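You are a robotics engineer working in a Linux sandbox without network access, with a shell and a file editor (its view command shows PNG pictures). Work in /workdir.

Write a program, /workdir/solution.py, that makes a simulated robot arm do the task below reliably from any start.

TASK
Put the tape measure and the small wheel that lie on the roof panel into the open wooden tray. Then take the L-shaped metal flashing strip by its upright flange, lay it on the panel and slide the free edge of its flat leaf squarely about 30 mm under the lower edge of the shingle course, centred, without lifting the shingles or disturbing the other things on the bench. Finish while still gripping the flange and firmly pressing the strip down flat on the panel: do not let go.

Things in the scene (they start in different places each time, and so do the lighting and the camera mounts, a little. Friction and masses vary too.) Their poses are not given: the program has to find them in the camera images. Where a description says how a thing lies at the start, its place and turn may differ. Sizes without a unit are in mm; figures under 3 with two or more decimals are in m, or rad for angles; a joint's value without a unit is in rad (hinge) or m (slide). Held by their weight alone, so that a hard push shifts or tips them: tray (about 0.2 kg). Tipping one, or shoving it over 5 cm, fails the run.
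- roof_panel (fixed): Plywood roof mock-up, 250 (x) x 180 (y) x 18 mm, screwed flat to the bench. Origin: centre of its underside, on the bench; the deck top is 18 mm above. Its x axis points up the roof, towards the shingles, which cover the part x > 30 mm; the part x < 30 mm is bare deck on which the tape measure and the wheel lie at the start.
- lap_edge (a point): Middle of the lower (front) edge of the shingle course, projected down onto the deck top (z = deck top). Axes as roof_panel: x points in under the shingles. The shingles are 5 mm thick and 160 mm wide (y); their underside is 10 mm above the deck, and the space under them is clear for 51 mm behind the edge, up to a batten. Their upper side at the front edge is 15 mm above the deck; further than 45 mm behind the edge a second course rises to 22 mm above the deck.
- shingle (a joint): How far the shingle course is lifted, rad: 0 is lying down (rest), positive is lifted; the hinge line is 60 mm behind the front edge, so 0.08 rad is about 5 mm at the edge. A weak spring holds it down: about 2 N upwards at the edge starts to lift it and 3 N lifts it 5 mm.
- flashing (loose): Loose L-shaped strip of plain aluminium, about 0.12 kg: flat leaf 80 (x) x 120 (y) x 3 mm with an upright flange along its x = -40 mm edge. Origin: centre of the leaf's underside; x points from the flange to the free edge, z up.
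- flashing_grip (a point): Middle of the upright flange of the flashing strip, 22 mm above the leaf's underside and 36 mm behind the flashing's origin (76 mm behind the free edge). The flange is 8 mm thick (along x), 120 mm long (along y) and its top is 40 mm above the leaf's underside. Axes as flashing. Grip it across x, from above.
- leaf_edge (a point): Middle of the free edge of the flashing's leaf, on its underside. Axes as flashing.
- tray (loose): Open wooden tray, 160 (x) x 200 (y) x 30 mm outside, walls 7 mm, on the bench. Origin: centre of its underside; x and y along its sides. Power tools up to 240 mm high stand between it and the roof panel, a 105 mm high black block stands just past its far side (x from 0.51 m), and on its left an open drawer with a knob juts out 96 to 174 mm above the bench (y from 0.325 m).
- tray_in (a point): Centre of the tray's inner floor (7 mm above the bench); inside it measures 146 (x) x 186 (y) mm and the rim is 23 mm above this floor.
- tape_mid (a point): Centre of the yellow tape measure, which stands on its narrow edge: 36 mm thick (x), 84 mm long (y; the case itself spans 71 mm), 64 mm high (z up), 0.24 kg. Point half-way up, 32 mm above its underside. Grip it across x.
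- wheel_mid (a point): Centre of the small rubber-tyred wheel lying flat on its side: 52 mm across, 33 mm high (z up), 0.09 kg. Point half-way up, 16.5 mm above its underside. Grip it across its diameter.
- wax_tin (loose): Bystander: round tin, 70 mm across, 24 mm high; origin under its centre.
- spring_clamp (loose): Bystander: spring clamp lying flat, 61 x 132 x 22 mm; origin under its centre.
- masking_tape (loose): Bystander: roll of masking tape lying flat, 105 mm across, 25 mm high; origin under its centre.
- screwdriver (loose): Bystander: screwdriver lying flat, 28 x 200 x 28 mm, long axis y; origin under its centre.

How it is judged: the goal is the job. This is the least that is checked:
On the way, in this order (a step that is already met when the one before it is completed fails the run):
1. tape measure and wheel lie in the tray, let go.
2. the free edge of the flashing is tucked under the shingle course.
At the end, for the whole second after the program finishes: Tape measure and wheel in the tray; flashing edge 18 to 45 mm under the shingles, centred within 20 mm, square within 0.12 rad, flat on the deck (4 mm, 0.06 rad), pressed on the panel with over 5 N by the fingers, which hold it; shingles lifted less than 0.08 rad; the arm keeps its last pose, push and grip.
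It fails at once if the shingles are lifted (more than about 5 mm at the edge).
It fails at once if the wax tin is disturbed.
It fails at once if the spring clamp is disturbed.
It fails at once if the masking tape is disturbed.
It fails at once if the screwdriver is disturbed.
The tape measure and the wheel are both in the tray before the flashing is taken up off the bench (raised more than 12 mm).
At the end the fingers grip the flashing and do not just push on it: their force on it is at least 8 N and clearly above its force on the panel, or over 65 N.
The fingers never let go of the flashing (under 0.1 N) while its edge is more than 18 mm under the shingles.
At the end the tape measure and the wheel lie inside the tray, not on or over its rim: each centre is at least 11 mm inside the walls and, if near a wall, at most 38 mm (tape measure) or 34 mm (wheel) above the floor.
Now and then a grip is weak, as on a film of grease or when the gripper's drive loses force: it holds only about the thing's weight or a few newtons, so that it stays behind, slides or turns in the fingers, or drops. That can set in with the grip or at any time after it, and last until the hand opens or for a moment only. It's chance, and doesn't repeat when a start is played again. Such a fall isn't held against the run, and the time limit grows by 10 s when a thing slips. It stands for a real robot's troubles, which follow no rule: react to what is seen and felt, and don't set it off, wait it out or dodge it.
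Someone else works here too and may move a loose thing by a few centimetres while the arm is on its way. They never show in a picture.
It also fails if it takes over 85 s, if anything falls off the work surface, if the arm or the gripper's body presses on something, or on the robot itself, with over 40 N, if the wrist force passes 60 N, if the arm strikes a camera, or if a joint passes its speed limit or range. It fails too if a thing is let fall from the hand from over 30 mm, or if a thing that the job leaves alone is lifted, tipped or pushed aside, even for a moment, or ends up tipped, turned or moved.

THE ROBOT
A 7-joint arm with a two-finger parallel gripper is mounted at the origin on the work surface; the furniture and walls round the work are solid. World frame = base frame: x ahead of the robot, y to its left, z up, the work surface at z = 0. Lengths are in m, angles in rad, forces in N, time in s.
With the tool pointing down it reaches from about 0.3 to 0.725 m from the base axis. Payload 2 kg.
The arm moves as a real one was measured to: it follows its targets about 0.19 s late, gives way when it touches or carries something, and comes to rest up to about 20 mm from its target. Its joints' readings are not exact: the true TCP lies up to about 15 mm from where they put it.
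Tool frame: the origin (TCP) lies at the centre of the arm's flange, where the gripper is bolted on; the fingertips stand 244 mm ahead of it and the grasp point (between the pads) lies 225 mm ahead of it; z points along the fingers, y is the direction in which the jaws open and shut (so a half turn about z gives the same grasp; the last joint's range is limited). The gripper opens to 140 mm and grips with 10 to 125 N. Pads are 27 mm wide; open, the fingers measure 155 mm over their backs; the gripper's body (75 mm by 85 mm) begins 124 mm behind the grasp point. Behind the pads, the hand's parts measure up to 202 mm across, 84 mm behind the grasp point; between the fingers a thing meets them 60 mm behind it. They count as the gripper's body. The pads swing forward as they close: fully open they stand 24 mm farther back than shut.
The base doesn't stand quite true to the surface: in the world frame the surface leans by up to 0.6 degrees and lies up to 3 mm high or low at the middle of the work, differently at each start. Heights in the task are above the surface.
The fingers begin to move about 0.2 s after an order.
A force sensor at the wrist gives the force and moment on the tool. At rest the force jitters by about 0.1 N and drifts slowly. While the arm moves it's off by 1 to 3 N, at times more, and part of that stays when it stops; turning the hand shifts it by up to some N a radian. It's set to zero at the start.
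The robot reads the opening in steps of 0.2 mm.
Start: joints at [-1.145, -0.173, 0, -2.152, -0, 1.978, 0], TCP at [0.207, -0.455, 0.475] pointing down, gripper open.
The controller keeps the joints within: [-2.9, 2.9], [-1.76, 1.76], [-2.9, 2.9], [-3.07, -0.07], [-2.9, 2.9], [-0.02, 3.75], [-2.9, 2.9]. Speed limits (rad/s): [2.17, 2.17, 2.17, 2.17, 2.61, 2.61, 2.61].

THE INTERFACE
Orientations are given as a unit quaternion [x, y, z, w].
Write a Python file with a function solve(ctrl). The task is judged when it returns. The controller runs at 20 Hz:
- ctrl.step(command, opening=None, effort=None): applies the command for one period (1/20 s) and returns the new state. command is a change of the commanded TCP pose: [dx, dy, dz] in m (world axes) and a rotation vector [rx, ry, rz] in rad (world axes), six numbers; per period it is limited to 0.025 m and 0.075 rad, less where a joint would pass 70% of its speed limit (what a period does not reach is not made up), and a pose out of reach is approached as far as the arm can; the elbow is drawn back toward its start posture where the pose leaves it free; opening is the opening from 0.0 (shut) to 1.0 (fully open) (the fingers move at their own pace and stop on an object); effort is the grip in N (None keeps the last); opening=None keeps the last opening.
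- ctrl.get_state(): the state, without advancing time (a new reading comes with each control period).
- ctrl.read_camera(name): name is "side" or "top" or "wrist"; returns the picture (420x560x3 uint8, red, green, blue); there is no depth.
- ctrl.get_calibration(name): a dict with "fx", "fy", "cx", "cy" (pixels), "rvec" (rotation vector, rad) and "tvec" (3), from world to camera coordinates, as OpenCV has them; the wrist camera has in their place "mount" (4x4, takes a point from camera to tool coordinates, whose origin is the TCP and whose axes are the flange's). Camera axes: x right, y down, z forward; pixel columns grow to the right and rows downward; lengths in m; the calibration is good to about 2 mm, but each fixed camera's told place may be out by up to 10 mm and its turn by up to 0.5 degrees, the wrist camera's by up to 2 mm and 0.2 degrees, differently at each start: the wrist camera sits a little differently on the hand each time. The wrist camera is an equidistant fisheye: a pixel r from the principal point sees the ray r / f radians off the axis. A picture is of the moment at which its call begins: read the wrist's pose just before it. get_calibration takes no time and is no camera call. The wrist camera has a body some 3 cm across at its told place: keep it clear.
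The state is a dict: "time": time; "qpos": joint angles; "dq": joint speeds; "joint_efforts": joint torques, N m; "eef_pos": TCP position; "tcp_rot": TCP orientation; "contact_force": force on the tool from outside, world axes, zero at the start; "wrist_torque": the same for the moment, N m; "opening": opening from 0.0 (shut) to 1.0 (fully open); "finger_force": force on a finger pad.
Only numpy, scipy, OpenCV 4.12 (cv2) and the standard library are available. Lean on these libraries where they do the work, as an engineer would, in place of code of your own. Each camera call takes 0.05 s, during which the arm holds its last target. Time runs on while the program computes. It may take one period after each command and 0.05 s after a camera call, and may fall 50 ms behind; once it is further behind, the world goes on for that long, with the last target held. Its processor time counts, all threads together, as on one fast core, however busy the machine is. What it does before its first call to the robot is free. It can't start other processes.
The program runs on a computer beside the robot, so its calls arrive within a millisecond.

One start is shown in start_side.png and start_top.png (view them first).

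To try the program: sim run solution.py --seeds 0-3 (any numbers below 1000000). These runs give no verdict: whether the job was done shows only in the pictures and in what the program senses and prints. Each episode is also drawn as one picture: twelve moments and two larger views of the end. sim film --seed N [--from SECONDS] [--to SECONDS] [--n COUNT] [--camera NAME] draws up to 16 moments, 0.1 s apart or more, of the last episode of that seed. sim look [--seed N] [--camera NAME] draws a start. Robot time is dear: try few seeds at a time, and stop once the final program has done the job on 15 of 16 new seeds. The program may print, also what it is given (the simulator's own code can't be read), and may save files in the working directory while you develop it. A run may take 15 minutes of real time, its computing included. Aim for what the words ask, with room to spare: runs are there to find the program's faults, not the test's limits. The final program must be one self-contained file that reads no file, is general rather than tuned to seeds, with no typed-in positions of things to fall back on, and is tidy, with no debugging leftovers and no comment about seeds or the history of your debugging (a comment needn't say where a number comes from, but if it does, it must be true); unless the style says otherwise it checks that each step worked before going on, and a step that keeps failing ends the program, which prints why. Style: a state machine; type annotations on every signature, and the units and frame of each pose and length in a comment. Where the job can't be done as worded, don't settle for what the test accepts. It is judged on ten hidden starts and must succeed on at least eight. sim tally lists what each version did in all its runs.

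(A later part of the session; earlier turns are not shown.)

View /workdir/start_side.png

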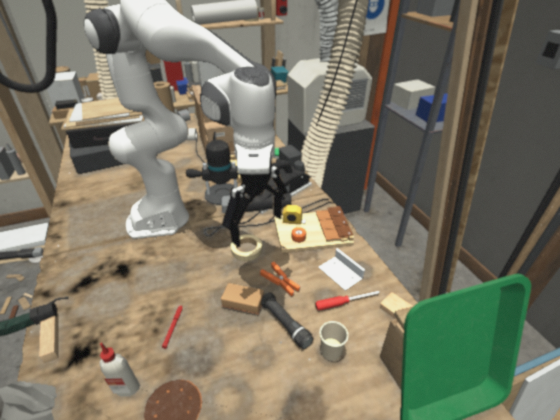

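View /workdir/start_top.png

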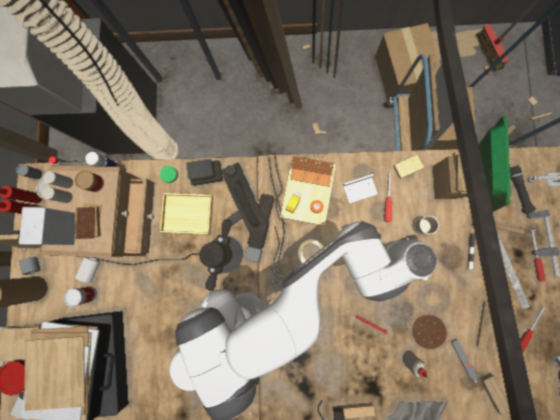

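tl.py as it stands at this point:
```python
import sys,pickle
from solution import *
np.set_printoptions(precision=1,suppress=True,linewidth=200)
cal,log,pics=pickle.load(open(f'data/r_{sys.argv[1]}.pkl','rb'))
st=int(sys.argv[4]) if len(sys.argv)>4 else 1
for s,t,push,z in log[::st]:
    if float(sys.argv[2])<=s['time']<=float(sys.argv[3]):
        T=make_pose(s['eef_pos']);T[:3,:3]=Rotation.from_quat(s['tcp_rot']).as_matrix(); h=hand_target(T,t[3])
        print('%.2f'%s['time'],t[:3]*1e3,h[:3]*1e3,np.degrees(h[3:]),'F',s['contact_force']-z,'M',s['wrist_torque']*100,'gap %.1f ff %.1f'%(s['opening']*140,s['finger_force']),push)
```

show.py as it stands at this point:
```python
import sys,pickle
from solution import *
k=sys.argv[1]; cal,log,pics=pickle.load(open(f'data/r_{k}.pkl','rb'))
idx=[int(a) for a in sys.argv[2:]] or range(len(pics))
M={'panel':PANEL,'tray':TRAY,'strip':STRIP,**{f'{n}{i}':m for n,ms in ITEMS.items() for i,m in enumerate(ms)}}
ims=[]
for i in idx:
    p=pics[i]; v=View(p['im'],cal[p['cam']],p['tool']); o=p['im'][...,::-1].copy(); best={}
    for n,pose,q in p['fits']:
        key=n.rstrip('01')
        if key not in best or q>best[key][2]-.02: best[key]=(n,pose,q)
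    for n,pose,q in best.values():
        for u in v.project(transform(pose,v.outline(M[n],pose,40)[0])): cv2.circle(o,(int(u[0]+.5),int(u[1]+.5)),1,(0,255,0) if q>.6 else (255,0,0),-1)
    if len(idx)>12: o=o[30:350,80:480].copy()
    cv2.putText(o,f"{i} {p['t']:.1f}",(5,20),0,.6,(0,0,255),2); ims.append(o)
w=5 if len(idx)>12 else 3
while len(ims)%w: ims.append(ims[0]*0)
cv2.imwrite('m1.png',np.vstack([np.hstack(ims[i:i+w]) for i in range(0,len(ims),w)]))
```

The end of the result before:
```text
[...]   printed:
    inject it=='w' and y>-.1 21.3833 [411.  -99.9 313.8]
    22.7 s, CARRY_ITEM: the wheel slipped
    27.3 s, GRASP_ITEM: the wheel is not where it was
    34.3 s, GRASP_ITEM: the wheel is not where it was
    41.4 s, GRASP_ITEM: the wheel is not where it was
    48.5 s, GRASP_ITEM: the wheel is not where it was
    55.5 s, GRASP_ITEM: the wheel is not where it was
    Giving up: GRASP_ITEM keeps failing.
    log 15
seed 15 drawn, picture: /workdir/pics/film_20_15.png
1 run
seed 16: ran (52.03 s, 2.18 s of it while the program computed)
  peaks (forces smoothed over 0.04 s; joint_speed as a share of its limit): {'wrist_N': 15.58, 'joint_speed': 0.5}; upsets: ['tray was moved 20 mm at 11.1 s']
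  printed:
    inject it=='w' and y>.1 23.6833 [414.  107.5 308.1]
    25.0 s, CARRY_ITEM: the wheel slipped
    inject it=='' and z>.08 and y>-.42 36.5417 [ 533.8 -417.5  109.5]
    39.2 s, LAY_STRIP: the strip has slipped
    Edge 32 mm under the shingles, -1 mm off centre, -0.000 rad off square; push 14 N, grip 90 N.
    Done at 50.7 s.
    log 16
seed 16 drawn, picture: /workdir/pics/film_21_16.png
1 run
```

```bash
cd /workdir; for k in 13 14 15; do sed -n '/!!/,$p' data/r_$k.txt| cut -c1-150|head -42; echo; done; python3 tl.py 13 12.5 15.2 2; python3 show.py 13 5 6 7; cp m1.png a.png;  python3 show.py 14 5 6 7; cp m1.png b.png; python3 show.py 15 12 13 14; python3 -c "
import cv2,numpy as np
cv2.imwrite('m1.png',np.vstack([cv2.imread(f) for f in ('a.png','b.png','m1.png')]))"
```

View /workdir/m1.png

View /workdir/pics/film_18_13.png

```text
9.37 !! the tape measure slipped
9.37 == seek_item tape measure
10.27 look 5 here [ 416.9 -243.6  310.3] [-43.5   0.1  -0.1] err [0.  0.5 0.3] F [ 0.3 -0.2 -0.4] gap 140.0 ff 0
10.27     tray [411.5 218.6   6. ] -5.4 n[0. 0.] q0.77 s0.46
10.38     tape measure0 [ 169.7 -103.6   12.5] 58.5 n[0. 0.] q0.93 s0.59
10.44     tape measure1 [179.1 -91.9  17.2] 152.8 n[ 0. -0.] q0.63 s0.61
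10.50     tape measure0 [ 167.2 -102.7    5.4] 58.1 n[0. 0.] q0.93 s0.59
10.55     tape measure1 [177.4 -91.3  12.5] 153.2 n[ 0. -0.] q0.62 s0.61
10.55     tape measure0 [ 167.4 -102.8    6. ] 58.1 n[0. 0.] q0.93 s0.59
10.55 == next_item tape measure
10.55 == grasp_item tape measure
13.10 look 6 here [ 168.9 -100.1  158.8] [-31.8   0.   -0.4] err [1.5 2.7 1.8] F [ 0.2 -0.3 -0.1] gap 67.0 ff 0
13.10     tape measure0 [167.2 -99.8  10.9] 54.0 n[-0.  0.] q0.94 s1.00
13.17     tape measure1 [ 157.7 -111.7   23.2] -126.0 n[ 0. -0.] q0.53 s1.00
13.17     tape measure0 [ 168.1 -100.6    6. ] 53.7 n[ 0. -0.] q0.89 s1.00

9.71 !! the tape measure slipped
9.71 == seek_item tape measure
10.61 look 5 here [403.7  60.  309.7] [-4.9  0.1  0.1] err [-0.6  0.8 -0.3] F [-0.1 -0.3 -0.1] gap 140.0 ff 0
10.61     tray [416.3 189.2   7.2] -1.8 n[-0.  0.] q0.65 s0.96
10.72     tape measure0 [ 608.5 -198.7   19.3] 61.5 n[ 0. -0.] q0.70 s0.64
10.78     tape measure1 [ 596.6 -209.8   25.2] 150.4 n[-0.  0.] q0.84 s0.47
10.86     tape measure0 [ 562.8 -153.3  108.5] 58.5 n[ 0. -0.] q0.75 s0.44
10.93     tape measure1 [ 554.2 -167.   108.8] -26.6 n[0. 0.] q0.88 s0.41
12.07 look 6 here [492.5 -65.3 305.6] [-9.   0.3  0.3] err [ 6.6  0.9 -4.4] F [ 0.9  0.  -1.1] gap 140.0 ff 0
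12.14     tray [418.2 185.9   7.2] -1.9 n[-0.  0.] q0.64 s1.00
12.21     tape measure0 [ 614.9 -204.3   -2.6] 62.4 n[-0.  0.] q0.73 s0.84
12.28     tape measure1 [ 603.3 -211.3   16.5] 144.4 n[-0. -0.] q0.68 s1.00
12.28     tape measure0 [ 610.1 -217.3   -1.2] 145.1 n[-0. -0.] q0.56 s1.00
12.36     tape measure1 [ 604.8 -215.1   11.6] -117.8 n[-0. -0.] q0.94 s1.00
12.36     tape measure1 [ 606.2 -216.6    7.2] -117.6 n[-0. -0.] q0.93 s1.00
12.36 == next_item tape measure
12.36 == grasp_item tape measure
14.16 look 7 here [ 604.9 -216.8  153.1] [-27.8  -0.1   0.5] err [-1.3 -0.3 -1.2] F [ 0.2 -0.  -1. ] gap 98.0 ff 0
14.16     tape measure0 [ 611.2 -196.5    2.1] 61.9 n[-0. -0.] q0.63 s0.95
14.25     tape measure1 [ 604.1 -209.4   13.5] -117.3 n[0. 0.] q0.84 s0.98
14.25     tape measure1 [ 604.6 -209.6    7.2] -117.4 n[0. 0.] q0.76 s0.98
16.35    descend -> True z 59.4 goal 34.2 F [-0.5 -0.1  1.1]
17.00 !! the fingers were stopped above the tape measure
17.00 == grasp_item tape measure
18.10 look 8 here [ 602.9 -209.1  152.1] [-27.2   0.2   0.4] err [-1.7  0.5 -2.1] F [-0.1 -0.4  0.8] gap 98.0 ff 0
18.15     tape measure0 [ 611.7 -196.6    0.5] 62.0 n[-0.  0.] q0.66 s0.94
18.22     tape measure1 [ 604.2 -209.5   13.7] -117.4 n[ 0. -0.] q0.85 s0.98
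18.22     tape measure1 [ 604.7 -210.     7.2] -117.7 n[0. 0.] q0.77 s0.97
20.32    descend -> True z 59.3 goal 34.2 F [0.  0.2 0.3]
20.97 !! the fingers were stopped above the tape measure
20.97 == grasp_item tape measure
21.42 look 9 here [ 602.7 -208.8  155.6] [-27.9   0.1   0. ] err [-2.   1.2  1.4] F [0.  0.2 0. ] gap 98.0 ff 0
21.42     tape measure0 [ 611.6 -196.5    1.4] 61.9 n[-0.  0.] q0.65 s0.94
21.50     tape measure1 [ 604.2 -209.5   13.7] -117.3 n[0. 0.] q0.84 s0.98
21.50     tape measure1 [ 604.8 -210.     7.2] -117.7 n[0. 0.] q0.77 s0.98
23.70    descend -> True z 59.4 goal 34.2 F [-0.1  0.5  2.8]
24.35 !! the fingers were stopped above the tape measure
24.35 == grasp_item tape measure
24.80 look 10 here [ 603.  -208.8  155.9] [-27.8   0.1   0. ] err [-1.8  1.1  1.7] F [-0.1 -0.4 -0.1] gap 98.0 ff 0
24.80     tape measure0 [ 611.7 -196.5    0.8] 62.0 n[-0.  0.] q0.66 s0.94
24.88     tape measure1 [ 604.2 -209.4   14.2] -117.2 n[0. 0.] q0.84 s0.98
24.88     tape measure1 [ 604.7 -210.1    7.2] -118.0 n[0. 0.] q0.76 s0.97

22.73 !! the wheel slipped
22.73 == seek_item wheel
23.63 look 11 here [406.3 172.8 310.6] [72.1  0.1  0.1] err [0.2 1.  0.6] F [-0.6 -1.   0.8] gap 140.0 ff 0
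23.63     tray [420.5 211.4   3.5] -4.7 n[-0. -0.] q0.76 s1.00
23.74     wheel0 [328.2  73.8  24.5] 58.9 n[-0.  0.] q0.62 s0.91
23.81     wheel1 [329.3  78.6  17.2] 80.8 n[-0.  0.] q0.61 s0.92
23.88     wheel0 [332.   75.   98.2] 143.8 n[ 0. -0.] q0.42 s0.88
23.94     wheel1 [330.6  84.4  92.3] 86.0 n[0. 0.] q0.39 s0.86
25.24 look 12 here [472.5 214.2 308.1] [27.   0.2 -0.3] err [ 6.9  2.2 -1.9] F [-0.2 -0.4  0.9] gap 140.0 ff 0
25.30     tray [418.8 209.9   3.5] -4.9 n[-0. -0.] q0.87 s1.00
25.37     wheel0 [326.5  73.5  16.5] 20.2 n[ 0. -0.] q0.87 s0.91
25.43     wheel1 [328.7  77.7  21.1] 55.7 n[-0. -0.] q0.76 s1.00
25.43     wheel0 [325.8  72.4  12.7] 1.7 n[ 0. -0.] q0.86 s0.91
25.43     wheel1 [328.2  76.9  18. ] 55.8 n[-0. -0.] q0.74 s1.00
25.43     wheel0 [324.2  69.8   3.5] -3.8 n[-0. -0.] q0.81 s0.89
25.51     tape measure0 [416.5 176.8   9. ] 85.5 n[-0. -0.] q0.91 s1.00
25.56     tape measure1 [415.3 162.1  16.8] -94.5 n[-0. -0.] q0.55 s1.00
25.56     tape measure0 [416.5 176.9  10.5] 85.5 n[-0. -0.] q0.91 s1.00
25.56 == next_item wheel
25.56 == grasp_item wheel
27.36 look 13 here [321.6  71.1 151.2] [34.8 -0.1  0.4] err [-2.6  1.3  0.7] F [-0.5 -0.5  0.9] gap 86.0 ff 0
27.36     wheel0 [304.8  11.2  29.6] -4.0 n[ 0. -0.] q0.15 s1.00
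27.36     wheel1 [312.6  24.    3.2] 119.9 n[-0. -0.] q0.17 s1.00
27.36 !! the wheel is not where it was
27.36 == seek_item wheel
29.01 look 14 here [325.2  68.3 310. ] [34.8 -0.2 -0.1] err [ 1.  -1.5  0. ] F [-0.5 -0.6  0.9] gap 140.0 ff 0
29.01     tray [421.2 207.    3.5] -5.1 n[-0. -0.] q0.68 s0.57
29.12     wheel0 [327.1  69.3  14.2] 92.8 n[-0.  0.] q0.34 s1.00
29.18     wheel1 [325.9  68.6  14.2] 140.3 n[0. 0.] q0.31 s1.00
29.25     wheel0 [ 536.6 -217.3  101.5] 131.0 n[0. 0.] q0.28 s0.88
29.32     wheel1 [ 524.5 -209.7  102.1] -18.7 n[-0.  0.] q0.31 s0.89
30.57 look 15 here [504.9 -32.3 303.6] [-3.6 -0.5  1. ] err [ 7.1 -2.2 -6.4] F [ 0.3 -0.4  0.1] gap 140.0 ff 0
30.57     tray [418.7 204.3   3.5] -4.8 n[-0.  0.] q0.84 s1.00
30.70     wheel0 [327.6  67.8  13.2] 62.1 n[ 0. -0.] q0.59 s0.80
30.77     wheel1 [328.6  69.4  13.3] 106.3 n[-0.  0.] q0.44 s0.86
30.84     wheel0 [ 352.4 -315.   100.3] -170.5 n[-0. -0.] q0.35 s1.00
30.91     wheel1 [ 352.2 -312.2   94.2] 95.6 n[-0.  0.] q0.39 s1.00
32.26 look 16 here [465.5 202.1 309.5] [26.3 -0.2 -0.1] err [-3.3 -7.8 -0.5] F [-0.3 -0.3  1.5] gap 140.0 ff 0
32.26     tray [419.3 210.3   3.5] -4.7 n[-0. -0.] q0.87 s1.00
32.38     wheel0 [327.2  73.6  18.1] 166.2 n[ 0. -0.] q0.86 s0.89
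32.46     wheel1 [329.1  77.5  22. ] 54.1 n[-0. -0.] q0.71 s0.95
32.46     wheel0 [326.7  72.4  13.6] 2.0 n[ 0. -0.] q0.84 s0.89

12.55 [ 167.4 -102.8  157. ] [ 167.1 -109.5  169.1] [-31.3  -1.2  -0.5] F [ 0.1 -0.7  0.4] M [-4.4 -1.3 -0. ] gap 67.0 ff 0.0 None
12.65 [ 167.4 -102.8  157. ] [171.9 -97.9 163.8] [-30.7   0.1  -0.8] F [ 0.9 -0.3 -0.5] M [-0.1 -1.1  0.2] gap 67.0 ff 0.0 None
12.75 [ 167.4 -102.8  157. ] [174.4 -88.1 160.3] [-30.    1.2  -0.8] F [ 0.4  1.1 -1.1] M [13.1 -6.   2.1] gap 67.0 ff 0.0 None
12.85 [ 167.4 -102.8  157. ] [173.6 -88.3 159.2] [-30.1   1.2  -0.7] F [ 0.3  0.1 -0.1] M [1.7 4.7 0.9] gap 67.0 ff 0.0 None
12.95 [ 167.4 -102.8  157. ] [171.1 -94.7 159. ] [-30.8   0.5  -0.5] F [0.2 0.2 0. ] M [-3.8  1.7  0.3] gap 67.0 ff 0.0 None
13.05 [ 167.4 -102.8  157. ] [ 168.9 -100.1  158.8] [-31.8   0.   -0.4] F [ 0.1 -1.  -0.1] M [-6.6  3.  -0.7] gap 67.0 ff 0.0 None
13.27 [ 167.6 -102.1  153.5] [ 167.5 -102.6  158.8] [-32.5  -0.   -0.4] F [-0.4 -0.1 -0.1] M [2.2 0.3 1.4] gap 67.0 ff 0.0 None
13.37 [ 168.  -100.9  147.1] [ 166.8 -104.   158. ] [-32.7  -0.2  -0.3] F [0.1 0.9 0.9] M [13.2 -7.6  3.5] gap 67.0 ff 0.0 None
13.47 [ 168.1 -100.6  145. ] [ 162.7 -109.9  153.3] [-34.2  -0.7   0.5] F [-0.6 -0.7 -0.7] M [-8.3  0.2 -0.8] gap 67.0 ff 0.0 None
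13.57 [ 168.1 -100.6  144.6] [ 160.7 -110.7  147.8] [-35.5  -0.8   1.1] F [-0.7 -1.2 -1. ] M [-13.2   4.9  -1.8] gap 67.0 ff 0.0 None
13.67 [ 168.1 -100.6  143.2] [ 164.3 -104.1  145.7] [-35.7  -0.1   0.8] F [ 0.5  0.1 -0.6] M [ 3.7 -6.4 -0. ] gap 67.0 ff 0.0 None
13.77 [ 168.1 -100.6  141. ] [167.8 -99.1 144.9] [-35.6   0.1   0.3] F [ 0.8  0.6 -0.1] M [ 7.4 -8.8 -0. ] gap 67.0 ff 0.0 None
13.87 [ 168.1 -100.6  137.9] [168.9 -97.9 143.4] [-35.8  -0.    0.2] F [ 0.2  0.5 -0.3] M [ 1.9 -1.9  0.2] gap 67.0 ff 0.0 None
13.97 [ 168.1 -100.6  134.1] [170.  -97.9 141.9] [-35.9   0.2  -0.1] F [-0.2  0.4 -0.1] M [ 3.9 -1.6  0.7] gap 67.0 ff 0.0 None
14.07 [ 168.1 -100.6  129.5] [170.9 -99.4 140.3] [-36.    0.4  -0.4] F [-0.4  0.   0.6] M [-0.3  0.2  0.4] gap 67.0 ff 0.0 None
14.17 [ 168.1 -100.6  124.3] [ 171.4 -101.9  137.9] [-36.2   0.3  -0.5] F [ 0.1  0.5 -0.1] M [-1.2  0.   0.3] gap 67.0 ff 0.0 None
14.27 [ 168.1 -100.6  118.5] [ 171.6 -104.6  134.3] [-36.4   0.3  -0.2] F [-0.1 -0.3 -0.3] M [-2.4  1.1  0.2] gap 67.0 ff 0.0 None
14.37 [ 168.1 -100.6  112.3] [ 172.6 -106.2  130. ] [-36.5   0.2   0. ] F [ 0.2  0.1 -0.3] M [-2.5  0.1 -1.7] gap 67.0 ff 0.0 None
14.47 [ 168.1 -100.6  105.7] [ 174.8 -106.6  125.2] [-36.4   0.3   0.2] F [ 0.1 -0.2 -0.5] M [-1.9 -1.9 -1. ] gap 67.0 ff 0.0 None
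14.57 [ 168.1 -100.6   98.8] [ 177.5 -106.5  120.1] [-36.3   0.3   0.4] F [ 0.6  0.1 -0.7] M [-0.1 -4.4  0.1] gap 67.0 ff 0.0 None
14.67 [ 168.1 -100.6   91.9] [ 180.1 -106.7  114.6] [-36.2   0.4   0.6] F [ 0.3  0.1 -0.5] M [ 0.8 -4.8  0.2] gap 67.0 ff 0.0 None
14.77 [ 168.1 -100.6   84.9] [ 182.3 -107.7  108.9] [-36.1   0.4   0.8] F [0.2 0.2 0.2] M [ 1.1 -4.1  0.3] gap 67.0 ff 0.0 None
14.87 [ 168.1 -100.6   78. ] [ 184.  -109.4  103. ] [-36.2   0.5   0.9] F [-0.3  0.2 -0.2] M [-0.7 -5.2  0.4] gap 67.0 ff 0.0 None
14.97 [ 168.1 -100.6   71.3] [ 185.3 -111.3   96.9] [-36.2   0.5   1.1] F [ 10.9 -13.9  -9.9] M [-328.9 -195.8    1.5] gap 67.0 ff 0.0 None
15.07 [ 168.1 -100.6   65. ] [ 184.5 -108.8   94.9] [-36.3   1.4   1.5] F [-0.2 -0.1 -0.2] M [-3.8 -6.9  0.1] gap 67.0 ff 0.0 None
15.17 [ 168.1 -100.6   59.1] [ 184.5 -107.2   93. ] [-36.4   2.2   1.8] F [-0.3  0.5  0.2] M [-1.5 -5.7  1. ] gap 67.0 ff 0.0 None
Traceback (most recent call last):
  File "/workdir/show.py", line 8, in <module>
    p=pics[i]; v=View(p['im'],cal[p['cam']],p['tool']); o=p['im'][...,::-1].copy(); best={}
      ~~~~^^^
IndexError: list index out of range
```

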